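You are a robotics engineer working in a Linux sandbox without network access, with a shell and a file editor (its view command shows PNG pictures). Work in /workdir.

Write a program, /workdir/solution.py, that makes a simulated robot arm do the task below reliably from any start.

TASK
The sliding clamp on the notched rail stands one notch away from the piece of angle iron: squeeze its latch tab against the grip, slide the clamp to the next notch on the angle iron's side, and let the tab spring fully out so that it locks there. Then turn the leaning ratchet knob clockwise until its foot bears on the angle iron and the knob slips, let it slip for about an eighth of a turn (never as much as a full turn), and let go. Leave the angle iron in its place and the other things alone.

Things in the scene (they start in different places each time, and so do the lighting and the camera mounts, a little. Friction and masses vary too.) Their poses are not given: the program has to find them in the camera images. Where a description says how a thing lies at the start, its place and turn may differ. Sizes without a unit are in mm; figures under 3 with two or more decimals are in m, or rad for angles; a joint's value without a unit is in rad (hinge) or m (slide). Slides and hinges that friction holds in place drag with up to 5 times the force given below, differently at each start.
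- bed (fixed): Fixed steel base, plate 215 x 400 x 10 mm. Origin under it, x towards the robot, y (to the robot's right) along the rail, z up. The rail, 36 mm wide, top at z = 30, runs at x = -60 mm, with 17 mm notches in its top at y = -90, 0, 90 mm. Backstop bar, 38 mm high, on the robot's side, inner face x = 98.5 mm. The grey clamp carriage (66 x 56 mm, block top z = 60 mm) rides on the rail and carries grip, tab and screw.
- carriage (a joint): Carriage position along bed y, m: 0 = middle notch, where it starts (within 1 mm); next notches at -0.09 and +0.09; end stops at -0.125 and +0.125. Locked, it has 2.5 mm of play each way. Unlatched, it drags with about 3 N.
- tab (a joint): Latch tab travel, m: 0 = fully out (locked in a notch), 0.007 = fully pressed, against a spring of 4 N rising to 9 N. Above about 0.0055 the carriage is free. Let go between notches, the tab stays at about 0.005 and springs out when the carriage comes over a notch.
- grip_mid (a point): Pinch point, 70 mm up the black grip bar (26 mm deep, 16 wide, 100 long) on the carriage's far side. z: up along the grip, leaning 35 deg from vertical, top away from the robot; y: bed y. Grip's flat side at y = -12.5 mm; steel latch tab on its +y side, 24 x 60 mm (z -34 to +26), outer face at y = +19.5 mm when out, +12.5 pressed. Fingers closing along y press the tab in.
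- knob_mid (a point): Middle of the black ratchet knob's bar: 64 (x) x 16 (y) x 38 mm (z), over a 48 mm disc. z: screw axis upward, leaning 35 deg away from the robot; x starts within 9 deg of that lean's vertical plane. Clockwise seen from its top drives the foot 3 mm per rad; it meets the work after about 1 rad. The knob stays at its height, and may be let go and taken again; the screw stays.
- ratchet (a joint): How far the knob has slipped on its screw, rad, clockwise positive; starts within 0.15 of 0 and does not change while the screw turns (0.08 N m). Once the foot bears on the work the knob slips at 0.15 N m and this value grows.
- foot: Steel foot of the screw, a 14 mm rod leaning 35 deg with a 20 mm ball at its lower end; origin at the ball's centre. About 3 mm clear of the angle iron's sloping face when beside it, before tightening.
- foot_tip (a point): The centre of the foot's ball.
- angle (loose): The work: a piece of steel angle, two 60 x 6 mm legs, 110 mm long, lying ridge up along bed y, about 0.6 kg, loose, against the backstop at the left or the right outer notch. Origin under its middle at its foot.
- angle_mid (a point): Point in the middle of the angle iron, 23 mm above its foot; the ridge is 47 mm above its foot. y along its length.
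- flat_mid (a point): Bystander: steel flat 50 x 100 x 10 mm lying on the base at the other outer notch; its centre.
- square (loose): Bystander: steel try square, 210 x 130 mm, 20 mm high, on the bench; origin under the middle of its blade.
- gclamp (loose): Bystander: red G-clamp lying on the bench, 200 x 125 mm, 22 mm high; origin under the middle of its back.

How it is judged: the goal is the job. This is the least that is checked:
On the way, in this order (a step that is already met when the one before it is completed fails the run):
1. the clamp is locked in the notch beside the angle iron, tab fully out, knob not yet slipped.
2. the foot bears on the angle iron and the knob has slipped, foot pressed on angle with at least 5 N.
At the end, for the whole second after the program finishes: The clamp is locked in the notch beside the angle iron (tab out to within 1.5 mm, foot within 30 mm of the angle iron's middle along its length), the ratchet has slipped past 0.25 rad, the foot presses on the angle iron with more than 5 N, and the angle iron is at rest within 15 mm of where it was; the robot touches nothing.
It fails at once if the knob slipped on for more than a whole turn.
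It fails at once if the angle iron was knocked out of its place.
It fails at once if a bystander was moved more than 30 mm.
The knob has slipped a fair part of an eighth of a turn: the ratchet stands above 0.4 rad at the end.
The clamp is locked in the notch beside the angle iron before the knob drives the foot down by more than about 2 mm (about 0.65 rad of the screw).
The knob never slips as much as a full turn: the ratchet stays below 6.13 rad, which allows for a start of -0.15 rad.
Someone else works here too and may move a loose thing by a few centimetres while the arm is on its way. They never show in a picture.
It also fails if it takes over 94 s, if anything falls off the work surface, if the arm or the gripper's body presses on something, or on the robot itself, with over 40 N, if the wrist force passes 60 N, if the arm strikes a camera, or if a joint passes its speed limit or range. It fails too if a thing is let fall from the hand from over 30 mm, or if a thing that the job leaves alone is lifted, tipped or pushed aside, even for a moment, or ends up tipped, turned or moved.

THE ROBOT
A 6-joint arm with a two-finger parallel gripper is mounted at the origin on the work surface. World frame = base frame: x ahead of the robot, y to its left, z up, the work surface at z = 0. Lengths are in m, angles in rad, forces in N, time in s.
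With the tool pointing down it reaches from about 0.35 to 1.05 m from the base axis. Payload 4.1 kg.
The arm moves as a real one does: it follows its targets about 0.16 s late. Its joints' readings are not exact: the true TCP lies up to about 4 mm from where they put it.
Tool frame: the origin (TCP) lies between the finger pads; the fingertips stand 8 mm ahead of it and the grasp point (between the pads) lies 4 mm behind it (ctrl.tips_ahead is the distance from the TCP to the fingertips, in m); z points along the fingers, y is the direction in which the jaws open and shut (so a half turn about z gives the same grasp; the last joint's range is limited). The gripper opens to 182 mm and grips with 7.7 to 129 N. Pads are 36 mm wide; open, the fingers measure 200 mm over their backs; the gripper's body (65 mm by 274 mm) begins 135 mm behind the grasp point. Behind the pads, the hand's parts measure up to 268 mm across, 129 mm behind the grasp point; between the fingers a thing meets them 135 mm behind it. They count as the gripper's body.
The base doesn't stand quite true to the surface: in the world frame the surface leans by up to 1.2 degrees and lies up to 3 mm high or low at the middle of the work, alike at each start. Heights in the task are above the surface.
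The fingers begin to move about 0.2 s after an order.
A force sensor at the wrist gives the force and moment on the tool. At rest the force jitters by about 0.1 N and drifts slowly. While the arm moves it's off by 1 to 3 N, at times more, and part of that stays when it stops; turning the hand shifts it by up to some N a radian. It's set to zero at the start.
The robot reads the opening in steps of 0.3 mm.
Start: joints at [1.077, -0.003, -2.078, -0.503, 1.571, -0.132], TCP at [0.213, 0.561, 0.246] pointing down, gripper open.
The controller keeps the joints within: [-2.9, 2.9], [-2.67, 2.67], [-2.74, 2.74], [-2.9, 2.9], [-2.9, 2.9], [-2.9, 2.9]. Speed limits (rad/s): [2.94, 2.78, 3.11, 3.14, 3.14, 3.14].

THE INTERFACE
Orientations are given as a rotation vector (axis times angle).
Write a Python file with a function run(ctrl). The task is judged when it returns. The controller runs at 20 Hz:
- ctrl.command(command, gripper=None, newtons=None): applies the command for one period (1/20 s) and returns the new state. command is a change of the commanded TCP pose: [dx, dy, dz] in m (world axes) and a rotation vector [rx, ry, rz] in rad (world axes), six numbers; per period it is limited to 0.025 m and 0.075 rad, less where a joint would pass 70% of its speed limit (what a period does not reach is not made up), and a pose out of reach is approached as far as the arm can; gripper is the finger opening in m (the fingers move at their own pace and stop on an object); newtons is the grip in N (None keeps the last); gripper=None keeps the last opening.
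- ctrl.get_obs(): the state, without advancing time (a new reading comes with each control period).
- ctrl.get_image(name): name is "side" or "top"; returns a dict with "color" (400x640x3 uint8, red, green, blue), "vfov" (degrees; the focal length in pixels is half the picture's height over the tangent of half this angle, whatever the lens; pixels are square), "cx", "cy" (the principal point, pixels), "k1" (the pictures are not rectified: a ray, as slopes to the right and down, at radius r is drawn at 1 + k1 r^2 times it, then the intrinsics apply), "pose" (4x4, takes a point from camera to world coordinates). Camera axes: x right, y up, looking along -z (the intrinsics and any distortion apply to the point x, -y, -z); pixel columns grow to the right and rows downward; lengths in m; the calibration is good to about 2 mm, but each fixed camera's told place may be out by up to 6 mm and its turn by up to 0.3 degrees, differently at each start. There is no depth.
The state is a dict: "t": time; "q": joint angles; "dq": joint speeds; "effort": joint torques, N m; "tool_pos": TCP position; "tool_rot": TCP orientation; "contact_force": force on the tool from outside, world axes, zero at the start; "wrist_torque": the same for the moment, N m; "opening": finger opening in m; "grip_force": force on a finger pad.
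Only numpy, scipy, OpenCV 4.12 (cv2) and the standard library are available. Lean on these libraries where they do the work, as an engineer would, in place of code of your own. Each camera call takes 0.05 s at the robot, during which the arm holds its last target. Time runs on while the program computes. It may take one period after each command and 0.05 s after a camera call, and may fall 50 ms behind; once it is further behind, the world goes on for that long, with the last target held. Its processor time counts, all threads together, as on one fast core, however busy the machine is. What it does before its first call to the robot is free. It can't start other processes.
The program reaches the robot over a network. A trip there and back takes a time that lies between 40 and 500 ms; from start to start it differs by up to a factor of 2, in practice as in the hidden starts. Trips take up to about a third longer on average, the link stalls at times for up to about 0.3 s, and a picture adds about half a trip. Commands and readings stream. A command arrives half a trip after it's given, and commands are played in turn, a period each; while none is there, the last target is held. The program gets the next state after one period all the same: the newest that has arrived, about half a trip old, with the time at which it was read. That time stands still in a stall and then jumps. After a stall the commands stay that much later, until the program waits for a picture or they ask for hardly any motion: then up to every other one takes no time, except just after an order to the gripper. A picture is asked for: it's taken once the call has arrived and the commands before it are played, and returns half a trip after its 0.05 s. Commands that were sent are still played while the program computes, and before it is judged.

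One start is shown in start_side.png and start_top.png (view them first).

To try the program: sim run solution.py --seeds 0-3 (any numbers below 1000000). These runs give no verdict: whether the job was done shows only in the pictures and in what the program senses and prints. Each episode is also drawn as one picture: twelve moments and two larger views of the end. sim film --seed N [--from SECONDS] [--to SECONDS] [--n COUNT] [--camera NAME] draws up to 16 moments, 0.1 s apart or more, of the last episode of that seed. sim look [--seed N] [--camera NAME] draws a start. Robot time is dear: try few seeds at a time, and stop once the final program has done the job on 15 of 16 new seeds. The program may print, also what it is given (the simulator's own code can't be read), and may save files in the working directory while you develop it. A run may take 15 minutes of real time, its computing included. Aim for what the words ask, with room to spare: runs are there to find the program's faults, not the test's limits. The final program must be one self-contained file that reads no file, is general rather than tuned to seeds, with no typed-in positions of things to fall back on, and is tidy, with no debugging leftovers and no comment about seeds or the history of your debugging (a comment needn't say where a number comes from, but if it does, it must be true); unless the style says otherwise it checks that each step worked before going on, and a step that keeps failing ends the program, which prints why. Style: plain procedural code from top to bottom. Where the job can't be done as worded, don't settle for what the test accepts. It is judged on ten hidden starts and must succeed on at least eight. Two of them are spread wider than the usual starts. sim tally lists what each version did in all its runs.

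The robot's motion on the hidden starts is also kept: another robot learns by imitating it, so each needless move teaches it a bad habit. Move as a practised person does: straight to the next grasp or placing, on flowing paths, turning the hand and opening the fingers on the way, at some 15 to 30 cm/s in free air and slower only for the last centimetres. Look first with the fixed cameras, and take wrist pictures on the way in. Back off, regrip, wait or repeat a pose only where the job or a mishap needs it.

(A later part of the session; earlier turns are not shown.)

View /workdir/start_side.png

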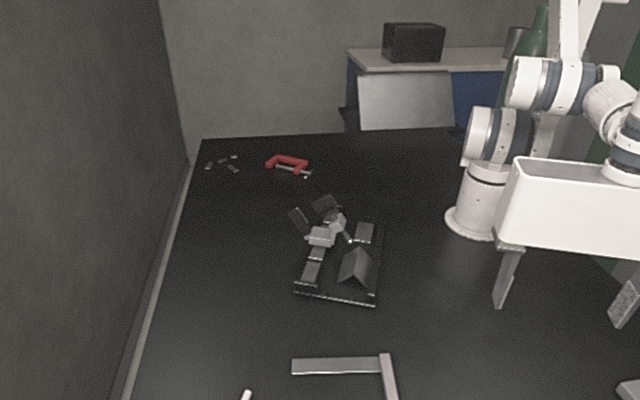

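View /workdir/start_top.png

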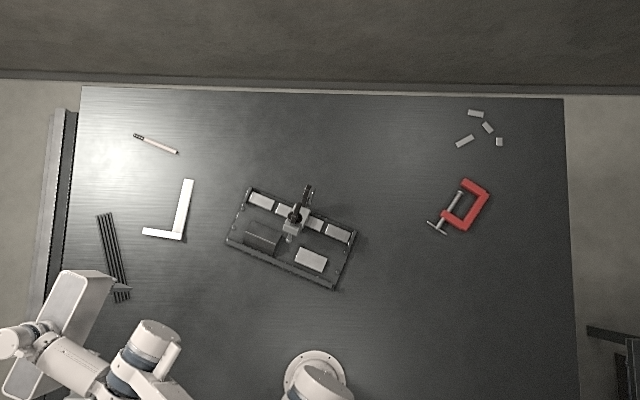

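```bash
cd /workdir; cat > exp1.py <<'E'
import sys,pickle
import numpy as np
from scipy.spatial.transform import Rotation as Rot
from scipy.interpolate import BSpline
def run(ctrl):
    o=ctrl.get_obs();im=ctrl.get_image('top')
    best=None
    poses=pickle.load(open('/workdir/poses.pkl','rb'))
    for s in range(20):
        if np.allclose(pickle.load(open(f'/workdir/data/s{s}.pkl','rb'))['top'][0]['pose'],im['pose']):seed=s
    p=poses[seed];side=1 if seed in(5,6,8,9,11,14,15,17,18,19) else -1
    B=Rot.from_euler('z',p[2]+np.pi);O=np.array([p[0],p[1],0]);L=B*Rot.from_euler('y',-35,degrees=True)
    ex,ey,ez=L.as_matrix().T
    G=O+B.apply([-.131,.0045,.102]);K=O+B.apply([-.0558,side*.09,.158])
    Rg=L*Rot.from_euler('y',np.pi)
    S=dict(p=o['tool_pos'].copy(),R=Rot.from_rotvec(o['tool_rot']),o=o,tag='');log=[]
    def step(p=None,R=None,g=None,n=None):
        p=S['p'] if p is None else p;R=S['R'] if R is None else R
        S['o']=ctrl.command(np.r_[p-S['p'],(R*S['R'].inv()).as_rotvec()],g,n);S['p']=p;S['R']=R
        log.append(dict(S['o'],pc=p,Rc=R.as_rotvec(),tag=S['tag']))
    def hold(n,tag,g=None,N=None):
        S['tag']=tag
        for i in range(n):step(g=g,n=N)
    def glide(pts,T,tag,R=None,g=None):
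        S['tag']=tag;P=np.array([S['p']]+pts);k=min(2,len(P)-1)
        c=BSpline(np.r_[[0]*k,np.linspace(0,1,len(P)-k+1),[1]*k],P,k)(np.linspace(0,1,200))
        d=np.r_[0,np.cumsum(np.linalg.norm(np.diff(c,axis=0),axis=1))]
        R0=S['R'];w=((R0 if R is None else R)*R0.inv()).as_rotvec();n=int(T*20)
        for i in range(1,n+1):
            u=.5-.5*np.cos(np.pi*i/n);v=.5-.5*np.cos(np.pi*min(1,i/n/(.8 if len(pts)>1 else 1)))
            step(np.array([np.interp(u*d[-1],d,c[:,j]) for j in range(3)]),Rot.from_rotvec(w*v)*R0,g)
    try:
        glide([G+.17*ez,G+.06*ez,G-.004*ez],4,'go',Rg,.065)
        hold(16,'settle')
        hold(30,'close',.0,7.7)
        hold(20,'squeeze',.0,20)
        glide([S['p']+side*.09*ey],1.5,'slide')
        hold(16,'settle')
        hold(20,'g30',.030)
        hold(16,'open',.06)
        glide([S['p']+.12*ez,K+.09*ez,K+.05*ez,K-.000*ez],2,'toknob')
        hold(16,'settle')
        hold(30,'close',.0,10)
        glide([S['p']+1e-6*ez],4,'turn',Rot.from_rotvec(-1.8*ez)*S['R'])
        hold(16,'settle')
        hold(16,'open',.05)
        glide([S['p']+.06*ez],1,'away')
    finally:
        pickle.dump((log,L.as_matrix()),open(f'/workdir/log{seed}.pkl','wb'))
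E
cat > show.py <<'E'
import pickle,sys,numpy as np
from scipy.spatial.transform import Rotation as Rot
log,L=pickle.load(open(sys.argv[1],'rb'));st=int(sys.argv[2]);tags=sys.argv[3:]
np.set_printoptions(precision=1,suppress=True,linewidth=200,floatmode='fixed',sign=' ')
p0=[l['pc'] for l in log if l['tag']==log[0]['tag']][-1]
for i,l in enumerate(log):
    if i%st or (tags and l['tag'] not in tags):continue
    a=lambda r:np.arctan2(*(L.T@Rot.from_rotvec(r).as_matrix()[:,1])[[0,1]])
    f=lambda v,n=1,w=6:' '.join(f'{x:{w}.{n}f}' for x in v)
    print(f"{l['t']:5.2f} {l['tag'][:7]:7s}",f((l['pc']-p0)@L*1e3),'|',f((l['tool_pos']-p0)@L*1e3),'|F',f(l['contact_force']@L,1,5),'|M',f(l['wrist_torque']@L,3),f"|w {l['opening']*1e3:.1f} g {l['grip_force']:.1f} a {a(l['Rc']):.2f} {a(l['tool_rot']):.2f} q6 {l['q'][5]:.2f} e {l['effort'][5]:.3f}")
E
sim run exp1.py --seeds 0; python3 show.py log0.pkl 2
```

```text
seed 0: ran (24.19 s)
  peaks (forces smoothed over 0.04 s; joint_speed as a share of its limit): {'wrist_N': 31.68, 'joint_speed': 0.25}
seed 0 drawn, picture: /workdir/pics/film_21_0.png
1 run
 0.27 go       537.3 -477.8 -196.7 |  537.5 -478.0 -196.9 |F  -0.0   0.0  -0.0 |M -0.009 -0.013  0.004 |w 182.1 g 0.0 a -1.37 -1.37 q6 -0.13 e -0.026
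 0.39 go       535.4 -476.1 -195.4 |  537.5 -478.0 -196.9 |F  -0.0  -0.0  -0.0 |M -0.009 -0.006 -0.006 |w 182.1 g 0.0 a -1.36 -1.37 q6 -0.13 e 0.011
 0.49 go       531.7 -472.8 -192.8 |  537.5 -478.0 -196.9 |F  -0.0  -0.1  -0.1 |M -0.009 -0.012  0.002 |w 182.1 g 0.0 a -1.35 -1.37 q6 -0.13 e 0.020
 0.57 go       526.1 -467.9 -189.0 |  537.5 -478.0 -196.9 |F  -0.1  -0.0  -0.1 |M -0.003 -0.005 -0.000 |w 182.1 g 0.0 a -1.33 -1.37 q6 -0.13 e 0.094
 0.69 go       518.7 -461.3 -183.9 |  537.5 -478.0 -196.5 |F   1.2  -0.5  -0.8 |M -0.026 -0.114  0.034 |w 173.7 g 0.0 a -1.30 -1.37 q6 -0.13 e 0.602
 0.78 go       509.6 -453.2 -177.6 |  535.1 -475.6 -194.5 |F   1.3  -0.6  -1.1 |M -0.026 -0.076  0.046 |w 153.0 g 0.0 a -1.26 -1.36 q6 -0.13 e 1.484
 0.88 go       498.8 -443.6 -170.2 |  530.9 -471.9 -191.2 |F   0.4  -0.3  -0.8 |M -0.036 -0.049  0.037 |w 130.5 g 0.0 a -1.22 -1.34 q6 -0.13 e 1.222
 0.97 go       486.3 -432.5 -161.7 |  525.1 -467.2 -186.4 |F   0.6  -0.1  -0.7 |M -0.039  0.011  0.022 |w 105.6 g 0.0 a -1.17 -1.32 q6 -0.12 e 1.239
 1.07 go       472.3 -420.0 -152.1 |  518.2 -461.2 -181.8 |F   0.7  -1.0  -0.5 |M -0.054 -0.009  0.035 |w 80.4 g 0.0 a -1.12 -1.29 q6 -0.12 e 1.215
 1.20 go       456.8 -406.2 -141.5 |  506.3 -450.5 -174.1 |F  -0.6  -1.3  -0.3 |M -0.083  0.053  0.042 |w 66.3 g 0.0 a -1.07 -1.25 q6 -0.12 e 1.220
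 1.27 go       439.9 -391.2 -130.0 |  497.6 -442.6 -168.9 |F   0.6  -0.3  -0.3 |M -0.083  0.065  0.051 |w 65.2 g 0.0 a -1.01 -1.22 q6 -0.11 e 1.240
 1.39 go       421.7 -375.0 -117.7 |  482.4 -427.9 -160.8 |F  -0.3  -1.3  -0.6 |M -0.113  0.127  0.079 |w 65.0 g 0.0 a -0.95 -1.16 q6 -0.11 e 1.222
 1.50 go       402.3 -357.8 -104.6 |  466.6 -412.5 -152.4 |F  -0.6  -1.2  -0.6 |M -0.120  0.153  0.066 |w 65.0 g 0.0 a -0.89 -1.11 q6 -0.10 e 1.175
 1.59 go       381.9 -339.6  -90.8 |  452.3 -399.7 -142.6 |F   0.3  -1.1  -0.2 |M -0.152  0.202  0.092 |w 65.0 g 0.0 a -0.82 -1.05 q6 -0.10 e 1.226
 1.68 go       360.5 -320.6  -76.5 |  436.9 -386.1 -131.7 |F  -0.7   0.0  -0.8 |M -0.144  0.265  0.089 |w 65.0 g 0.0 a -0.76 -1.00 q6 -0.10 e 1.201
 1.79 go       338.3 -300.9  -61.8 |  418.3 -368.7 -116.6 |F  -0.2  -0.2  -1.0 |M -0.154  0.310  0.099 |w 65.0 g 0.0 a -0.69 -0.94 q6 -0.09 e 1.179
 1.89 go       315.5 -280.6  -46.7 |  399.8 -351.8 -101.8 |F  -1.6  -0.4   1.1 |M -0.162  0.369  0.102 |w 65.0 g 0.0 a -0.63 -0.87 q6 -0.09 e 1.248
 1.99 go       292.1 -259.7  -31.3 |  379.6 -333.7  -87.8 |F  -1.3  -0.3   0.2 |M -0.162  0.449  0.102 |w 65.0 g 0.0 a -0.57 -0.81 q6 -0.09 e 1.194
 2.09 go       268.2 -238.6  -15.8 |  358.2 -314.7  -73.6 |F  -1.6  -0.0  -0.2 |M -0.163  0.505  0.109 |w 65.0 g 0.0 a -0.50 -0.75 q6 -0.09 e 1.185
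 2.17 go       244.2 -217.1   -0.3 |  339.8 -298.3  -61.3 |F  -0.7   0.5  -0.6 |M -0.172  0.556  0.112 |w 65.0 g 0.0 a -0.44 -0.69 q6 -0.08 e 1.214
 2.29 go       219.9 -195.6   15.1 |  313.4 -274.9  -43.7 |F  -2.2  -0.1   0.9 |M -0.157  0.630  0.108 |w 65.0 g 0.0 a -0.38 -0.62 q6 -0.08 e 1.166
 2.39 go       195.7 -174.1   30.3 |  290.4 -254.7  -28.4 |F  -2.1   1.6  -0.6 |M -0.137  0.701  0.091 |w 65.0 g 0.0 a -0.32 -0.55 q6 -0.07 e 1.264
 2.50 go       171.7 -152.7   45.1 |  265.1 -232.8  -11.7 |F  -2.2   1.1  -0.7 |M -0.126  0.776  0.069 |w 65.0 g 0.0 a -0.27 -0.48 q6 -0.06 e 1.248
 2.59 go       147.9 -131.6   59.5 |  243.5 -214.3    2.4 |F  -1.5   1.6  -0.4 |M -0.097  0.826  0.067 |w 65.0 g 0.0 a -0.22 -0.43 q6 -0.05 e 1.218
 2.69 go       124.6 -110.8   73.2 |  219.5 -193.3   17.9 |F  -2.1   1.5  -0.5 |M -0.064  0.891  0.049 |w 65.0 g 0.0 a -0.17 -0.37 q6 -0.04 e 1.249
 2.80 go       101.8  -90.5   86.2 |  193.3 -170.2   34.4 |F  -4.2   1.5  -0.5 |M -0.039  0.942  0.042 |w 65.0 g 0.0 a -0.13 -0.31 q6 -0.03 e 1.213
 2.89 go        79.7  -70.8   98.2 |  171.4 -150.7   48.1 |F  -2.5   2.9   0.8 |M -0.030  0.987  0.029 |w 65.0 g 0.0 a -0.10 -0.26 q6 -0.02 e 1.252
 2.99 go        58.3  -51.8  109.0 |  147.7 -129.7   62.5 |F  -2.8   3.4   0.3 |M -0.001  1.012  0.010 |w 65.0 g 0.0 a -0.06 -0.21 q6 -0.01 e 1.216
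 3.09 go        37.7  -33.5  118.3 |  124.4 -109.1   76.3 |F  -2.5   0.4   0.3 |M  0.035  1.050  0.001 |w 65.0 g 0.0 a -0.04 -0.17 q6 0.00 e 1.205
 3.17 go        17.9  -16.0  124.9 |  105.4  -92.2   87.2 |F  -3.1   2.5  -0.7 |M  0.038  1.080 -0.013 |w 65.0 g 0.0 a -0.02 -0.13 q6 0.01 e 1.234
 3.29 go         0.3   -0.3  121.4 |   79.6  -69.3  101.2 |F  -3.5   2.6   0.0 |M  0.071  1.114 -0.018 |w 65.0 g 0.0 a -0.01 -0.09 q6 0.02 e 1.198
 3.40 go        -0.0    0.0   98.1 |   56.5  -48.8  112.7 |F  -2.2   3.2   0.3 |M  0.078  1.118 -0.032 |w 65.0 g 0.0 a -0.00 -0.06 q6 0.03 e 1.133
 3.48 go        -0.0   -0.0   77.0 |   39.3  -33.6  120.1 |F  -3.1   1.5  -0.2 |M  0.080  1.121 -0.035 |w 65.0 g 0.0 a 0.00 -0.04 q6 0.03 e 1.119
 3.60 go        -0.0   -0.0   58.3 |   15.6  -13.6  125.4 |F  -6.2   3.7   3.7 |M  0.207  1.511 -0.064 |w 65.0 g 0.0 a 0.00 -0.02 q6 0.03 e 0.866
 3.69 go        -0.0   -0.0   42.0 |    5.4   -3.5  116.0 |F  -4.0   4.8   2.4 |M  0.304  1.270 -0.067 |w 65.0 g 0.0 a 0.00 -0.00 q6 0.03 e 1.275
 3.78 go         0.0    0.0   28.2 |    0.8   -1.0   97.9 |F  -3.4   3.3   1.5 |M  0.140  1.225 -0.059 |w 65.0 g 0.0 a 0.00 0.00 q6 0.03 e 1.195
 3.88 go        -0.0   -0.0   17.2 |    0.9   -0.5   76.8 |F  -3.5   2.1  -0.5 |M  0.119  1.175 -0.045 |w 65.0 g 0.0 a 0.00 0.00 q6 0.03 e 1.206
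 3.99 go         0.0    0.0    8.8 |    1.5   -0.1   55.5 |F  -2.2   2.0  -0.2 |M  0.101  1.136 -0.043 |w 65.0 g 0.0 a 0.00 0.00 q6 0.03 e 1.217
 4.09 go        -0.0   -0.0    3.2 |    1.6    0.3   40.2 |F  -3.0   2.8  -0.2 |M  0.092  1.151 -0.055 |w 65.0 g 0.0 a 0.00 0.00 q6 0.03 e 1.246
 4.20 go         0.0    0.0    0.4 |    1.7    0.6   26.0 |F  -3.1   2.9   0.2 |M  0.090  1.145 -0.060 |w 65.0 g 0.0 a 0.00 0.00 q6 0.03 e 1.197
 4.30 settle     0.0    0.0    0.0 |    1.5    0.8   15.6 |F  -3.2   2.7  -0.4 |M  0.099  1.168 -0.059 |w 65.0 g 0.0 a 0.00 0.00 q6 0.03 e 1.138
 4.38 settle     0.0    0.0    0.0 |    0.9    1.0    9.2 |F  -2.4   1.9  -1.3 |M  0.040  1.149 -0.048 |w 65.0 g 0.0 a 0.00 0.00 q6 0.03 e 1.231
 4.50 settle     0.0    0.0    0.0 |    0.6    2.0    3.4 |F  -3.1   2.6  -0.5 |M  0.099  1.151 -0.051 |w 65.0 g 0.0 a 0.00 0.00 q6 0.03 e 1.145
 4.58 settle     0.0    0.0    0.0 |    0.4    2.2    1.7 |F  -3.0   2.5  -0.6 |M  0.094  1.139 -0.049 |w 65.0 g 0.0 a 0.00 0.00 q6 0.03 e 1.159
 4.68 settle     0.0    0.0    0.0 |    0.0    2.4    1.3 |F  -2.6   2.9  -0.1 |M  0.090  1.136 -0.051 |w 65.0 g 0.0 a 0.00 0.00 q6 0.03 e 1.194
 4.79 settle     0.0    0.0    0.0 |   -0.2    2.5    1.4 |F  -2.8   2.7  -0.2 |M  0.089  1.124 -0.054 |w 65.0 g 0.0 a 0.00 0.00 q6 0.03 e 1.160
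 4.90 settle     0.0    0.0    0.0 |   -0.2    2.4    1.3 |F  -3.0   2.7  -0.1 |M  0.098  1.131 -0.042 |w 65.0 g 0.0 a 0.00 0.00 q6 0.03 e 1.186
 4.98 settle     0.0    0.0    0.0 |    0.0    1.3    1.0 |F  -3.1   2.6  -0.2 |M  0.092  1.151 -0.044 |w 65.0 g 0.0 a 0.00 0.00 q6 0.03 e 1.165
 5.09 close      0.0    0.0    0.0 |    0.2    0.1    0.8 |F  -3.0   2.6  -0.4 |M  0.084  1.150 -0.040 |w 65.0 g 0.0 a 0.00 0.00 q6 0.03 e 1.150
 5.19 close      0.0    0.0    0.0 |    0.3   -0.4    0.7 |F  -2.7   3.0  -0.2 |M  0.088  1.127 -0.052 |w 65.0 g 0.0 a 0.00 0.00 q6 0.03 e 1.177
 5.29 close      0.0    0.0    0.0 |    0.3   -0.5    0.7 |F  -2.8   2.9  -0.1 |M  0.104  1.141 -0.041 |w 65.0 g 0.0 a 0.00 -0.00 q6 0.03 e 1.232
 5.40 close      0.0    0.0    0.0 |    0.3   -0.6    0.7 |F  -2.8   2.7  -0.3 |M  0.102  1.137 -0.048 |w 65.0 g 0.0 a 0.00 -0.00 q6 0.03 e 1.230
 5.49 close      0.0    0.0    0.0 |    0.3   -0.6    0.7 |F  -2.8   2.8  -0.1 |M  0.082  1.150 -0.039 |w 63.1 g 0.0 a 0.00 -0.00 q6 0.03 e 1.174
 5.57 close      0.0    0.0    0.0 |    0.3   -0.6    0.7 |F  -2.8   2.9  -0.2 |M  0.086  1.129 -0.038 |w 49.5 g 0.0 a 0.00 -0.00 q6 0.03 e 1.208
 5.68 close      0.0    0.0    0.0 |    0.3   -0.1    0.7 |F  -4.0  -3.4  -1.7 |M -1.440  1.536  0.043 |w 29.1 g 8.4 a 0.00 -0.00 q6 0.03 e 1.201
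 5.79 close      0.0    0.0    0.0 |    0.3   -0.1    0.7 |F  -3.9   0.3   0.6 |M -0.653  1.392  0.041 |w 29.3 g 7.7 a 0.00 -0.00 q6 0.03 e 1.178
 5.90 close      0.0    0.0    0.0 |    0.3   -0.0    0.7 |F  -3.7   0.6   0.4 |M -0.613  1.334  0.047 |w 29.3 g 7.7 a 0.00 -0.00 q6 0.03 e 1.170
 5.99 close      0.0    0.0    0.0 |    0.3   -0.1    0.7 |F  -3.9   0.3   0.3 |M -0.634  1.355  0.057 |w 29.3 g 7.7 a 0.00 -0.00 q6 0.03 e 1.214
 6.10 close      0.0    0.0    0.0 |    0.3   -0.1    0.7 |F  -3.8   0.3   0.4 |M -0.636  1.344  0.045 |w 29.3 g 7.7 a 0.00 -0.00 q6 0.03 e 1.209
 6.18 close      0.0    0.0    0.0 |    0.3   -0.1    0.7 |F  -3.8   0.5   0.3 |M -0.615  1.342  0.045 |w 29.3 g 7.7 a 0.00 -0.00 q6 0.03 e 1.205
 6.30 close      0.0    0.0    0.0 |    0.3   -0.1    0.7 |F  -3.8   0.5   0.3 |M -0.629  1.350  0.045 |w 29.3 g 7.7 a 0.00 -0.00 q6 0.03 e 1.248
 6.38 close      0.0    0.0    0.0 |    0.3   -0.1    0.7 |F  -4.0   0.4   0.2 |M -0.631  1.348  0.051 |w 29.3 g 7.7 a 0.00 -0.00 q6 0.03 e 1.287
 6.48 close      0.0    0.0    0.0 |    0.3   -0.1    0.7 |F  -3.8   0.4   0.3 |M -0.629  1.347  0.049 |w 29.3 g 7.7 a 0.00 -0.00 q6 0.03 e 1.230
 6.59 squeeze    0.0    0.0    0.0 |    0.3   -0.1    0.7 |F  -3.9   0.4   0.3 |M -0.633  1.350  0.062 |w 29.3 g 7.7 a 0.00 -0.00 q6 0.03 e 1.250
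 6.69 squeeze    0.0    0.0    0.0 |    0.3   -0.1    0.7 |F  -3.8   0.4   0.3 |M -0.638  1.344  0.051 |w 29.3 g 7.7 a 0.00 -0.00 q6 0.03 e 1.336
 6.80 squeeze    0.0    0.0    0.0 |    0.3   -0.4    0.7 |F  -3.2  14.0  -4.0 |M  2.199  1.245  0.121 |w 24.9 g 17.0 a 0.00 -0.00 q6 0.03 e 1.284
 6.90 squeeze    0.0    0.0    0.0 |    0.3   -0.4    0.7 |F  -1.4   1.2  -0.6 |M -0.371  0.723  0.169 |w 24.9 g 19.9 a 0.00 -0.00 q6 0.03 e 1.281
 6.99 squeeze    0.0    0.0    0.0 |    0.3   -0.4    0.7 |F  -1.7   1.2  -0.4 |M -0.244  0.735  0.167 |w 24.6 g 19.9 a 0.00 -0.00 q6 0.03 e 1.271
 7.09 squeeze    0.0    0.0    0.0 |    0.3   -0.4    0.7 |F  -1.6   1.2  -0.6 |M -0.270  0.732  0.168 |w 24.9 g 19.9 a 0.00 -0.00 q6 0.03 e 1.239
 7.20 squeeze    0.0    0.0    0.0 |    0.3   -0.4    0.7 |F  -1.7   1.2  -0.6 |M -0.268  0.722  0.161 |w 24.6 g 19.9 a 0.00 -0.00 q6 0.03 e 1.230
 7.30 squeeze    0.0    0.0    0.0 |    0.3   -0.4    0.7 |F  -1.7   1.2  -0.5 |M -0.252  0.721  0.166 |w 24.6 g 19.9 a 0.00 -0.00 q6 0.03 e 1.274
 7.38 squeeze    0.0    0.0    0.0 |    0.3   -0.4    0.7 |F  -1.8   1.3  -0.5 |M -0.259  0.730  0.172 |w 24.6 g 19.9 a 0.00 -0.00 q6 0.03 e 1.279
 7.49 squeeze    0.0    0.0    0.0 |    0.3   -0.4    0.7 |F  -1.7   1.2  -0.5 |M -0.254  0.735  0.174 |w 24.6 g 19.9 a 0.00 -0.00 q6 0.03 e 1.277
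 7.58 slide      0.0   -0.2   -0.0 |    0.3   -0.4    0.7 |F  -1.7   1.2  -0.5 |M -0.259  0.734  0.161 |w 24.6 g 19.9 a 0.00 -0.00 q6 0.03 e 1.263
 7.70 slide     -0.0   -2.2    0.0 |    0.3   -0.4    0.7 |F  -1.7   1.3  -0.5 |M -0.258  0.721  0.180 |w 24.6 g 19.9 a 0.00 -0.00 q6 0.03 e 1.302
 7.80 slide     -0.0   -6.0    0.0 |    0.3   -0.4    0.7 |F  -1.8   1.2  -0.5 |M -0.256  0.736  0.167 |w 24.6 g 19.9 a 0.00 -0.00 q6 0.03 e 1.264
 7.89 slide     -0.0  -11.6    0.0 |    0.3   -0.4    0.7 |F  -1.8   1.2  -0.5 |M -0.250  0.725  0.169 |w 24.6 g 19.9 a 0.00 -0.00 q6 0.03 e 1.306
 8.00 slide      0.0  -18.5   -0.0 |    0.3   -0.5    0.7 |F  -2.4   7.7   0.6 |M  1.525  0.969  0.167 |w 24.6 g 19.9 a 0.00 0.00 q6 0.04 e 1.423
 8.07 slide     -0.0  -26.7    0.0 |    0.3   -0.8    0.7 |F  -8.0  12.5   4.1 |M  2.677  2.519  0.156 |w 24.6 g 20.0 a 0.00 0.00 q6 0.04 e 1.413
 8.20 slide      0.0  -35.6   -0.0 |    0.4   -4.3    0.7 |F -11.1  12.4   7.0 |M  2.427  3.543  0.168 |w 24.6 g 20.0 a 0.00 0.00 q6 0.04 e 1.426
 8.28 slide      0.0  -45.0   -0.0 |    0.5   -7.5    0.7 |F -16.2  12.4  10.8 |M  2.343  4.851  0.227 |w 24.6 g 20.1 a 0.00 0.00 q6 0.05 e 1.401
 8.39 slide     -0.0  -54.4    0.0 |    0.9  -13.8    0.8 |F -33.3  13.7  -6.4 |M  2.444  9.649  0.363 |w 24.9 g 20.1 a 0.00 0.00 q6 0.06 e 1.524
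 8.49 slide      0.0  -63.3   -0.0 |    0.9  -22.1    0.8 |F -22.5  12.3  -3.4 |M  2.227  6.455  0.420 |w 24.9 g 20.1 a 0.00 0.00 q6 0.06 e 1.675
 8.59 slide     -0.0  -71.5    0.0 |    0.8  -31.5    0.9 |F  -4.6  12.6  -1.1 |M  2.321  1.203  0.439 |w 24.9 g 20.1 a 0.00 0.00 q6 0.07 e 1.709
 8.68 slide      0.0  -78.4   -0.0 |    0.9  -40.1    0.9 |F  -7.7  12.8  -1.3 |M  2.308  2.094  0.434 |w 24.9 g 20.1 a 0.00 0.00 q6 0.08 e 1.694
 8.80 slide      0.0  -84.0   -0.0 |    1.0  -51.0    1.0 |F  -5.2  11.9   0.4 |M  2.270  1.387  0.427 |w 24.9 g 20.1 a 0.00 0.00 q6 0.09 e 1.680
 8.88 slide      0.0  -87.8   -0.0 |    1.1  -58.3    1.0 |F  -3.4  12.0   0.7 |M  2.243  1.006  0.413 |w 24.9 g 20.1 a 0.00 0.00 q6 0.10 e 1.683
 9.00 slide     -0.0  -89.8    0.0 |    1.1  -67.7    1.1 |F  -1.4  12.5   2.4 |M  2.201  0.567  0.409 |w 24.9 g 20.1 a 0.00 0.00 q6 0.11 e 1.727
 9.09 settle     0.0  -90.0   -0.0 |    1.2  -73.8    1.1 |F  -0.3  12.2   2.5 |M  2.182  0.284  0.408 |w 24.9 g 20.1 a 0.00 -0.00 q6 0.11 e 1.630
 9.18 settle     0.0  -90.0   -0.0 |    1.2  -78.4    1.1 |F  -0.2  11.5   2.9 |M  2.131  0.126  0.409 |w 24.9 g 20.1 a 0.00 -0.00 q6 0.12 e 1.691
 9.30 settle     0.0  -90.0   -0.0 |    1.3  -82.9    1.2 |F   0.3  11.5   3.1 |M  2.088 -0.031  0.405 |w 24.9 g 20.1 a 0.00 -0.00 q6 0.12 e 1.612
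 9.39 settle     0.0  -90.0   -0.0 |    1.3  -84.4    1.2 |F   0.3  11.2   3.1 |M  2.070 -0.007  0.389 |w 24.9 g 20.1 a 0.00 -0.00 q6 0.12 e 1.669
 9.45 settle     0.0  -90.0   -0.0 |    1.3  -84.7    1.2 |F   0.1  11.4   2.9 |M  2.117  0.023  0.393 |w 24.9 g 20.1 a 0.00 -0.00 q6 0.12 e 1.668
 9.59 settle     0.0  -90.0   -0.0 |    1.3  -84.8    1.2 |F  -0.2  11.7   2.8 |M  2.136  0.075  0.396 |w 24.9 g 20.1 a 0.00 -0.00 q6 0.12 e 1.646
 9.69 settle     0.0  -90.0   -0.0 |    1.3  -84.8    1.2 |F  -0.3  11.6   2.7 |M  2.133  0.086  0.404 |w 24.9 g 20.1 a 0.00 -0.00 q6 0.12 e 1.659
 9.80 settle     0.0  -90.0   -0.0 |    1.3  -84.8    1.2 |F  -0.3  11.6   2.7 |M  2.133  0.094  0.412 |w 24.9 g 20.1 a 0.00 -0.00 q6 0.12 e 1.661
 9.90 g30        0.0  -90.0   -0.0 |    1.3  -84.8    1.2 |F  -0.2  11.7   2.7 |M  2.120  0.088  0.404 |w 24.9 g 20.1 a 0.00 -0.00 q6 0.12 e 1.712
10.00 g30        0.0  -90.0   -0.0 |    1.3  -84.8    1.2 |F  -0.3  11.7   2.7 |M  2.133  0.081  0.403 |w 24.9 g 20.1 a 0.00 -0.00 q6 0.12 e 1.639
10.07 g30        0.0  -90.0   -0.0 |    1.3  -84.8    1.2 |F  -0.1  11.8   2.7 |M  2.132  0.081  0.400 |w 24.9 g 20.1 a 0.00 -0.00 q6 0.12 e 1.662
10.20 g30        0.0  -90.0   -0.0 |    1.3  -84.8    1.2 |F  -0.2  11.8   2.7 |M  2.127  0.077  0.408 |w 24.9 g 20.1 a 0.00 -0.00 q6 0.12 e 1.643
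10.28 g30        0.0  -90.0   -0.0 |    1.2  -84.8    1.1 |F  -9.2  10.3  -2.1 |M  2.229  2.683  0.109 |w 25.7 g 4.6 a 0.00 -0.00 q6 0.12 e 1.515
< truncated lines 106-125 >
... -92.0   12.9 |F  -3.1   2.3  -1.1 |M  0.079  1.146 -0.045 |w 60.0 g 0.0 a 0.00 -0.00 q6 0.12 e 0.098
12.38 toknob     9.3  -90.4   80.7 |    1.6  -92.8   22.2 |F  -2.8   2.5  -1.3 |M  0.105  1.144 -0.041 |w 60.0 g 0.0 a 0.00 -0.00 q6 0.12 e -0.384
12.48 toknob    18.0  -90.9   98.2 |    2.4  -93.8   34.6 |F  -2.7   1.9  -0.5 |M  0.077  1.177 -0.054 |w 60.0 g 0.0 a 0.00 -0.00 q6 0.12 e -0.765
12.58 toknob    34.8  -91.7  109.1 |    4.2  -94.8   49.1 |F  -3.4   2.0  -0.8 |M  0.074  1.179 -0.032 |w 60.0 g 0.0 a 0.00 -0.00 q6 0.12 e -1.118
12.68 toknob    55.1  -92.6  106.2 |    6.8  -95.8   64.1 |F  -3.2   2.9  -1.0 |M  0.080  1.182 -0.039 |w 60.0 g 0.0 a 0.00 -0.00 q6 0.12 e -1.357
12.80 toknob    74.3  -93.6   99.0 |   13.5  -96.9   85.8 |F  -2.3   2.1   1.2 |M  0.067  1.108 -0.041 |w 60.0 g 0.0 a 0.00 -0.00 q6 0.12 e -1.073
12.89 toknob    89.9  -94.3   87.4 |   21.0  -96.9   96.9 |F  -4.5   2.6   0.3 |M  0.047  1.327 -0.030 |w 60.0 g 0.0 a 0.00 -0.00 q6 0.12 e -0.870
12.97 toknob    93.7  -94.5   69.8 |   31.3  -96.2  104.4 |F  -3.6   2.5   2.8 |M  0.078  1.204 -0.047 |w 60.0 g 0.0 a 0.00 -0.00 q6 0.12 e -0.411
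13.09 toknob    93.7  -94.5   53.0 |   56.1  -93.5  107.7 |F  -3.5   2.0   1.7 |M  0.060  1.140 -0.044 |w 60.0 g 0.0 a 0.00 -0.00 q6 0.12 e 1.132
13.19 toknob    93.7  -94.5   38.4 |   75.5  -92.4  100.2 |F  -1.9   2.6   1.2 |M  0.104  1.042 -0.055 |w 60.0 g 0.0 a 0.00 0.00 q6 0.13 e 1.150
13.30 toknob    93.7  -94.5   26.2 |   88.3  -93.0   86.9 |F  -2.4   2.4   0.7 |M  0.072  0.974 -0.045 |w 60.0 g 0.0 a 0.00 -0.00 q6 0.13 e 1.191
13.40 toknob    93.7  -94.5   16.8 |   92.2  -93.3   70.3 |F  -2.5   2.4  -0.1 |M  0.081  1.064 -0.037 |w 60.0 g 0.0 a 0.00 -0.00 q6 0.13 e 1.201
13.49 toknob    93.7  -94.5   10.4 |   92.8  -93.2   54.7 |F  -2.3   2.4  -1.2 |M  0.089  1.126 -0.047 |w 60.0 g 0.0 a 0.00 0.00 q6 0.13 e 1.206
13.59 toknob    93.7  -94.5    7.1 |   92.9  -93.1   39.8 |F  -3.6   2.6  -0.9 |M  0.100  1.166 -0.045 |w 60.0 g 0.0 a 0.00 0.00 q6 0.13 e 1.153
13.69 settle    93.7  -94.5    6.7 |   92.9  -93.1   28.0 |F  -2.9   2.2  -0.6 |M  0.090  1.134 -0.043 |w 60.0 g 0.0 a 0.00 0.00 q6 0.13 e 1.197
13.80 settle    93.7  -94.5    6.7 |   92.7  -93.5   18.1 |F  -2.6   3.3   0.0 |M  0.084  1.170 -0.048 |w 60.0 g 0.0 a 0.00 0.00 q6 0.14 e 1.106
13.90 settle    93.7  -94.5    6.7 |   93.5  -94.0   11.5 |F  -2.3   2.6  -0.9 |M  0.080  1.127 -0.043 |w 60.0 g 0.0 a 0.00 0.00 q6 0.14 e 1.156
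13.99 settle    93.7  -94.5    6.7 |   93.9  -94.4    8.7 |F  -2.1   2.4  -0.4 |M  0.085  1.126 -0.034 |w 60.0 g 0.0 a 0.00 0.00 q6 0.14 e 1.225
14.09 settle    93.7  -94.5    6.7 |   93.9  -94.8    8.2 |F  -2.6   2.4  -0.3 |M  0.070  1.139 -0.042 |w 60.0 g 0.0 a 0.00 -0.00 q6 0.14 e 1.134
14.20 settle    93.7  -94.5    6.7 |   93.8  -94.9    8.2 |F  -2.8   2.4  -0.1 |M  0.075  1.129 -0.026 |w 60.0 g 0.0 a 0.00 -0.00 q6 0.14 e 1.107
14.28 settle    93.7  -94.5    6.7 |   93.9  -94.9    8.0 |F  -2.7   2.4  -0.2 |M  0.077  1.137 -0.035 |w 60.0 g 0.0 a 0.00 -0.00 q6 0.14 e 1.205
14.39 settle    93.7  -94.5    6.7 |   94.0  -94.9    7.7 |F  -2.8   2.5  -0.2 |M  0.081  1.138 -0.044 |w 60.0 g 0.0 a 0.00 -0.00 q6 0.14 e 1.161
14.48 close     93.7  -94.5    6.7 |   94.0  -94.9    7.6 |F  -2.8   2.6  -0.1 |M  0.081  1.131 -0.037 |w 60.0 g 0.0 a 0.00 -0.00 q6 0.14 e 1.206
14.57 close     93.7  -94.5    6.7 |   94.0  -94.9    7.5 |F  -2.8   2.6  -0.1 |M  0.081  1.138 -0.043 |w 60.0 g 0.0 a 0.00 -0.00 q6 0.14 e 1.196
14.70 close     93.7  -94.5    6.7 |   94.0  -94.9    7.5 |F  -2.9   2.7  -0.1 |M  0.107  1.152 -0.040 |w 60.0 g 0.0 a 0.00 -0.00 q6 0.14 e 1.156
14.80 close     93.7  -94.5    6.7 |   94.0  -94.9    7.4 |F  -2.8   2.7  -0.2 |M  0.081  1.130 -0.038 |w 60.0 g 0.0 a 0.00 -0.00 q6 0.14 e 1.198
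14.89 close     93.7  -94.5    6.7 |   94.0  -94.9    7.4 |F  -2.8   2.6  -0.1 |M  0.086  1.144 -0.044 |w 58.2 g 0.0 a 0.00 -0.00 q6 0.14 e 1.173
14.97 close     93.7  -94.5    6.7 |   94.0  -94.9    7.4 |F  -2.9   2.6  -0.2 |M  0.081  1.130 -0.040 |w 42.7 g 0.0 a 0.00 -0.00 q6 0.14 e 1.189
15.09 close     93.7  -94.5    6.7 |   94.0  -94.7    7.4 |F   0.2  -3.6   1.1 |M -1.316  0.471 -0.188 |w 17.0 g 6.2 a 0.00 0.00 q6 0.14 e 0.858
15.19 close     93.7  -94.5    6.7 |   94.0  -94.8    7.4 |F  -1.6   4.8   1.4 |M  0.627  0.841 -0.341 |w 17.0 g 10.0 a 0.00 0.00 q6 0.14 e 0.896
15.28 close     93.7  -94.5    6.7 |   94.0  -94.8    7.4 |F  -1.6   5.0   1.2 |M  0.637  0.849 -0.338 |w 17.0 g 10.0 a 0.00 0.00 q6 0.14 e 0.932
15.37 close     93.7  -94.5    6.7 |   94.0  -94.8    7.4 |F  -1.5   4.9   1.1 |M  0.661  0.866 -0.350 |w 17.0 g 10.0 a 0.00 0.00 q6 0.14 e 0.874
15.49 close     93.7  -94.5    6.7 |   94.0  -94.8    7.4 |F  -1.5   5.0   1.1 |M  0.660  0.853 -0.346 |w 17.0 g 10.0 a 0.00 0.00 q6 0.14 e 0.895
15.59 close     93.7  -94.5    6.7 |   94.0  -94.8    7.4 |F  -1.4   5.0   1.2 |M  0.648  0.856 -0.338 |w 17.0 g 10.0 a 0.00 0.00 q6 0.14 e 0.867
15.67 close     93.7  -94.5    6.7 |   94.0  -94.8    7.4 |F  -1.5   5.0   1.1 |M  0.650  0.850 -0.349 |w 17.0 g 10.0 a 0.00 0.00 q6 0.14 e 0.830
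15.79 close     93.7  -94.5    6.7 |   94.0  -94.8    7.4 |F  -1.6   4.9   1.1 |M  0.653  0.854 -0.341 |w 17.0 g 10.0 a 0.00 0.00 q6 0.14 e 0.922
15.88 close     93.7  -94.5    6.7 |   94.0  -94.8    7.4 |F  -1.6   5.0   1.2 |M  0.651  0.862 -0.346 |w 17.0 g 10.0 a 0.00 0.00 q6 0.14 e 0.900
15.98 turn      93.7  -94.5    6.7 |   94.0  -94.8    7.4 |F  -1.6   4.9   1.1 |M  0.656  0.863 -0.344 |w 17.0 g 10.0 a 0.00 0.00 q6 0.14 e 0.918
16.10 turn      93.7  -94.5    6.7 |   94.0  -94.8    7.4 |F  -1.6   4.9   1.3 |M  0.651  0.855 -0.348 |w 17.0 g 10.0 a 0.01 0.00 q6 0.14 e 0.886
16.19 turn      93.7  -94.5    6.7 |   94.0  -94.8    7.4 |F  -1.6   4.9   1.2 |M  0.653  0.866 -0.342 |w 17.0 g 10.0 a 0.02 0.00 q6 0.14 e 0.853
16.30 turn      93.7  -94.5    6.7 |   94.0  -94.8    7.4 |F  -1.6   5.0   1.1 |M  0.660  0.865 -0.336 |w 17.0 g 10.0 a 0.03 0.00 q6 0.14 e 1.091
16.40 turn      93.7  -94.5    6.7 |   94.0  -94.8    7.4 |F  -1.3   5.2   1.0 |M  0.648  0.840 -0.290 |w 17.0 g 9.8 a 0.06 0.00 q6 0.14 e 1.057
16.49 turn      93.7  -94.5    6.7 |   94.0  -94.8    7.4 |F  -2.4   4.8   1.1 |M  0.636  1.023 -0.218 |w 16.8 g 9.7 a 0.08 0.01 q6 0.15 e 1.095
16.58 turn      93.7  -94.5    6.7 |   94.0  -94.8    7.5 |F  -5.0   4.7   0.8 |M  0.597  1.710 -0.194 |w 16.5 g 9.8 a 0.11 0.02 q6 0.16 e 1.151
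16.70 turn      93.7  -94.5    6.7 |   94.0  -94.8    7.5 |F  -5.4   4.4   0.5 |M  0.491  1.783  0.032 |w 16.0 g 10.0 a 0.15 0.04 q6 0.18 e 1.336
16.79 turn      93.7  -94.5    6.7 |   94.0  -94.8    7.5 |F  -5.7   6.1   0.6 |M  0.876  1.707  0.060 |w 16.0 g 10.0 a 0.19 0.06 q6 0.20 e 1.449
16.89 turn      93.7  -94.5    6.7 |   94.0  -94.7    7.5 |F  -5.7   8.2   1.6 |M  1.414  1.636  0.064 |w 16.0 g 10.0 a 0.24 0.09 q6 0.23 e 1.461
17.00 turn      93.7  -94.5    6.7 |   94.0  -94.7    7.5 |F  -4.9  11.0   1.4 |M  2.098  1.527  0.085 |w 16.0 g 10.0 a 0.29 0.13 q6 0.26 e 1.502
17.09 turn      93.7  -94.5    6.7 |   94.0  -94.6    7.5 |F  -3.9  11.9   2.2 |M  2.418  1.339  0.072 |w 16.0 g 10.0 a 0.34 0.16 q6 0.30 e 1.573
17.19 turn      93.7  -94.5    6.7 |   94.0  -94.6    7.5 |F  -3.5  12.3   1.7 |M  2.455  1.081  0.078 |w 16.0 g 10.0 a 0.40 0.20 q6 0.34 e 1.550
17.27 turn      93.7  -94.5    6.7 |   94.0  -94.6    7.5 |F  -2.6  12.6   2.3 |M  2.441  0.813  0.068 |w 16.0 g 10.0 a 0.46 0.24 q6 0.38 e 1.580
17.39 turn      93.7  -94.5    6.7 |   94.0  -94.6    7.5 |F  -1.0  12.8   2.4 |M  2.444  0.368  0.077 |w 16.0 g 10.0 a 0.52 0.30 q6 0.44 e 1.610
17.49 turn      93.7  -94.5    6.7 |   94.0  -94.6    7.5 |F   0.9  12.9   2.5 |M  2.456 -0.206  0.079 |w 16.0 g 10.0 a 0.59 0.35 q6 0.49 e 1.580
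17.59 turn      93.7  -94.5    6.7 |   94.0  -94.6    7.4 |F   3.8  14.4   3.0 |M  2.946 -0.899  0.090 |w 16.0 g 10.0 a 0.66 0.41 q6 0.55 e 1.607
17.69 turn      93.7  -94.5    6.7 |   94.0  -94.5    7.5 |F   7.2  18.3   4.5 |M  3.968 -1.667  0.113 |w 16.0 g 10.0 a 0.72 0.47 q6 0.61 e 1.638
17.80 turn      93.7  -94.5    6.7 |   94.0  -94.5    7.5 |F   8.8  20.6   6.3 |M  4.521 -2.173  0.118 |w 16.2 g 10.0 a 0.79 0.54 q6 0.68 e 1.678
17.89 turn      93.7  -94.5    6.7 |   94.0  -94.5    7.5 |F   8.0  20.1   5.7 |M  4.559 -2.058  0.121 |w 16.8 g 10.0 a 0.86 0.60 q6 0.74 e 1.720
17.99 turn      93.7  -94.5    6.7 |   94.0  -94.4    7.5 |F   8.4  21.2   5.5 |M  4.638 -1.972  0.119 |w 17.3 g 10.0 a 0.94 0.67 q6 0.81 e 1.726
18.07 turn      93.7  -94.5    6.7 |   94.0  -94.4    7.5 |F   7.8  21.7   5.6 |M  4.816 -1.816  0.122 |w 17.8 g 10.0 a 1.01 0.72 q6 0.86 e 1.647
18.18 turn      93.7  -94.5    6.7 |   94.0  -94.4    7.5 |F   7.2  24.3   4.8 |M  5.121 -1.663  0.127 |w 18.1 g 10.0 a 1.08 0.80 q6 0.94 e 1.658
18.30 turn      93.7  -94.5    6.7 |   94.0  -94.3    7.5 |F   8.1  23.8   6.3 |M  5.080 -1.967  0.135 |w 18.6 g 10.1 a 1.14 0.88 q6 1.02 e 1.721
18.38 turn      93.7  -94.5    6.7 |   94.0  -94.2    7.5 |F   8.4  24.5   6.5 |M  5.352 -1.852  0.136 |w 18.9 g 10.0 a 1.21 0.93 q6 1.07 e 1.737
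18.50 turn      93.7  -94.5    6.7 |   94.0  -94.1    7.5 |F   9.6  25.5   5.7 |M  5.418 -2.114  0.118 |w 19.4 g 10.0 a 1.28 1.02 q6 1.16 e 1.713
18.57 turn      93.7  -94.5    6.7 |   94.0  -94.0    7.5 |F   9.7  26.5   6.0 |M  5.831 -2.022  0.124 |w 19.7 g 10.0 a 1.34 1.07 q6 1.21 e 1.581
18.66 turn      93.7  -94.5    6.7 |   94.0  -93.9    7.5 |F  10.2  26.2   5.7 |M  5.696 -2.322  0.135 |w 19.9 g 10.0 a 1.40 1.12 q6 1.26 e 1.701
18.80 turn      93.7  -94.5    6.7 |   93.9  -93.8    7.5 |F  11.8  26.6   6.3 |M  5.902 -2.589  0.139 |w 20.4 g 10.0 a 1.46 1.20 q6 1.34 e 1.754
18.88 turn      93.7  -94.5    6.7 |   93.9  -93.7    7.4 |F  12.4  26.8   6.6 |M  5.904 -2.851  0.145 |w 20.7 g 10.0 a 1.51 1.25 q6 1.39 e 1.689
18.99 turn      93.7  -94.5    6.7 |   93.9  -93.5    7.4 |F  13.4  28.9   6.2 |M  6.293 -3.072  0.148 |w 21.2 g 10.0 a 1.56 1.32 q6 1.46 e 1.693
19.08 turn      93.7  -94.5    6.7 |   93.9  -93.4    7.4 |F  14.8  28.1   5.8 |M  6.212 -3.386  0.156 |w 21.5 g 10.0 a 1.61 1.37 q6 1.51 e 1.616
19.18 turn      93.7  -94.5    6.7 |   93.9  -93.5    7.4 |F  16.8  26.8   5.8 |M  6.146 -3.707  0.148 |w 21.7 g 10.0 a 1.65 1.43 q6 1.57 e 1.664
19.29 turn      93.7  -94.5    6.7 |   93.9  -93.5    7.4 |F  17.6  27.4   5.1 |M  5.875 -4.102  0.180 |w 22.3 g 10.0 a 1.69 1.49 q6 1.63 e 1.620
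19.36 turn      93.7  -94.5    6.7 |   94.0  -93.5    7.4 |F  18.7  23.8   4.0 |M  5.114 -4.439  0.182 |w 22.3 g 10.1 a 1.72 1.53 q6 1.66 e 1.591
19.48 turn      93.7  -94.5    6.7 |   94.0  -93.6    7.4 |F  20.0  23.1   4.4 |M  4.956 -4.639  0.205 |w 22.5 g 10.0 a 1.74 1.58 q6 1.72 e 1.700
19.59 turn      93.7  -94.5    6.7 |   94.0  -93.5    7.4 |F  21.0  26.7   6.0 |M  6.051 -4.995  0.263 |w 22.8 g 10.0 a 1.77 1.63 q6 1.77 e 1.677
19.68 turn      93.7  -94.5    6.7 |   94.0  -93.5    7.4 |F  22.2  24.9   5.4 |M  5.456 -5.168  0.281 |w 22.8 g 10.1 a 1.78 1.66 q6 1.80 e 1.746
19.77 turn      93.7  -94.5    6.7 |   94.0  -93.6    7.4 |F  22.4  23.2   5.4 |M  4.816 -5.252  0.301 |w 22.8 g 10.0 a 1.79 1.70 q6 1.84 e 1.715
19.89 turn      93.7  -94.5    6.7 |   94.0  -93.6    7.4 |F  22.8  22.0   4.8 |M  4.387 -5.285  0.319 |w 23.1 g 9.8 a 1.80 1.73 q6 1.87 e 1.660
19.98 settle    93.7  -94.5    6.7 |   94.0  -93.6    7.4 |F  23.5  23.0   6.1 |M  4.719 -5.536  0.337 |w 23.1 g 10.0 a 1.80 1.75 q6 1.89 e 1.645
20.08 settle    93.7  -94.5    6.7 |   94.0  -93.6    7.4 |F  24.1  23.6   6.2 |M  5.077 -5.762  0.361 |w 23.1 g 10.0 a 1.80 1.77 q6 1.91 e 1.653
20.19 settle    93.7  -94.5    6.7 |   94.0  -93.7    7.4 |F  24.3  20.7   5.7 |M  4.204 -5.672  0.361 |w 23.1 g 10.1 a 1.80 1.79 q6 1.93 e 1.679
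20.28 settle    93.7  -94.5    6.7 |   94.0  -93.7    7.4 |F  24.3  21.5   5.7 |M  4.323 -5.720  0.357 |w 23.1 g 10.1 a 1.80 1.79 q6 1.93 e 1.653
20.40 settle    93.7  -94.5    6.7 |   94.0  -93.7    7.4 |F  24.4  21.7   5.8 |M  4.386 -5.746  0.378 |w 23.1 g 10.1 a 1.80 1.80 q6 1.94 e 1.632
20.50 settle    93.7  -94.5    6.7 |   94.0  -93.7    7.4 |F  24.1  21.7   5.9 |M  4.400 -5.736  0.379 |w 23.1 g 10.1 a 1.80 1.80 q6 1.94 e 1.654
20.56 settle    93.7  -94.5    6.7 |   94.0  -93.7    7.4 |F  24.2  21.7   5.9 |M  4.390 -5.752  0.372 |w 23.1 g 10.1 a 1.80 1.80 q6 1.94 e 1.652
20.69 settle    93.7  -94.5    6.7 |   94.0  -93.7    7.4 |F  24.2  21.7   6.1 |M  4.403 -5.753  0.377 |w 23.1 g 10.1 a 1.80 1.80 q6 1.94 e 1.726
20.77 open      93.7  -94.5    6.7 |   94.0  -93.7    7.4 |F  24.2  21.7   5.9 |M  4.395 -5.752  0.365 |w 23.1 g 10.1 a 1.80 1.80 q6 1.94 e 1.631
20.88 open      93.7  -94.5    6.7 |   94.0  -93.7    7.4 |F  24.2  21.7   6.0 |M  4.405 -5.737  0.381 |w 23.1 g 10.1 a 1.80 1.80 q6 1.94 e 1.674
20.98 open      93.7  -94.5    6.7 |   94.0  -93.7    7.4 |F  24.2  21.7   6.0 |M  4.397 -5.761  0.358 |w 23.1 g 10.1 a 1.80 1.80 q6 1.94 e 1.657
21.07 open      93.7  -94.5    6.7 |   94.0  -93.7    7.4 |F  24.1  21.6   5.9 |M  4.418 -5.756  0.365 |w 23.1 g 10.1 a 1.80 1.80 q6 1.94 e 1.692
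21.19 open      93.7  -94.5    6.7 |   94.0  -94.6    7.4 |F   1.7   6.2  -1.4 |M  0.176  0.866 -0.062 |w 27.2 g 0.0 a 1.80 1.80 q6 1.94 e 1.069
21.30 open      93.7  -94.5    6.7 |   94.1  -95.1    7.4 |F   0.4   5.9  -0.2 |M  0.185  1.044 -0.048 |w 46.1 g 0.0 a 1.80 1.80 q6 1.94 e 1.042
21.40 open      93.7  -94.5    6.7 |   94.1  -95.1    7.4 |F   0.6   6.0   0.2 |M  0.196  1.027 -0.058 |w 49.5 g 0.0 a 1.80 1.80 q6 1.94 e 0.866
21.50 open      93.7  -94.5    6.7 |   94.1  -95.1    7.4 |F   0.5   6.2  -0.0 |M  0.203  1.037 -0.069 |w 50.0 g 0.0 a 1.80 1.80 q6 1.94 e 0.750
21.59 away      93.7  -94.5    7.1 |   94.1  -95.1    7.4 |F   0.5   6.2   0.0 |M  0.192  1.052 -0.063 |w 50.0 g 0.0 a 1.80 1.80 q6 1.94 e 0.620
21.69 away      93.7  -94.5   10.0 |   94.1  -95.1    7.4 |F   0.5   6.1   0.1 |M  0.198  1.037 -0.064 |w 50.0 g 0.0 a 1.80 1.80 q6 1.94 e 0.441
21.78 away      93.7  -94.5   15.5 |   94.1  -95.1    7.4 |F   0.5   6.2   0.1 |M  0.209  1.043 -0.058 |w 50.0 g 0.0 a 1.80 1.80 q6 1.94 e 0.342
21.89 away      93.7  -94.5   23.1 |   94.5  -95.0    7.1 |F   0.3   6.5  -0.2 |M  0.202  1.038 -0.058 |w 50.0 g 0.0 a 1.80 1.80 q6 1.94 e 0.154
21.99 away      93.7  -94.5   32.0 |   95.4  -94.9    7.7 |F   0.6   6.4  -0.9 |M  0.196  1.039 -0.051 |w 50.0 g 0.0 a 1.80 1.80 q6 1.94 e -0.055
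22.08 away      93.7  -94.5   41.4 |   95.4  -95.3   11.9 |F   0.3   6.5  -0.1 |M  0.208  1.041 -0.049 |w 50.0 g 0.0 a 1.80 1.80 q6 1.94 e -0.468
22.15 away      93.7  -94.5   50.4 |   95.1  -95.8   16.1 |F   0.1   6.2  -0.8 |M  0.198  1.046 -0.046 |w 50.0 g 0.0 a 1.80 1.80 q6 1.94 e -0.725
22.15 away      93.7  -94.5   58.0 |   95.1  -95.8   16.1 |F   0.1   6.2  -0.8 |M  0.198  1.046 -0.046 |w 50.0 g 0.0 a 1.80 1.80 q6 1.94 e -0.725
22.39 away      93.7  -94.5   63.5 |   94.6  -97.8   35.8 |F   0.7   5.7  -0.3 |M  0.187  1.023 -0.059 |w 50.0 g 0.0 a 1.80 1.80 q6 1.94 e -1.196
22.48 away      93.7  -94.5   66.4 |   93.9  -98.4   41.5 |F   0.6   6.4   0.9 |M  0.189  1.044 -0.052 |w 50.0 g 0.0 a 1.80 1.80 q6 1.94 e -1.134
```

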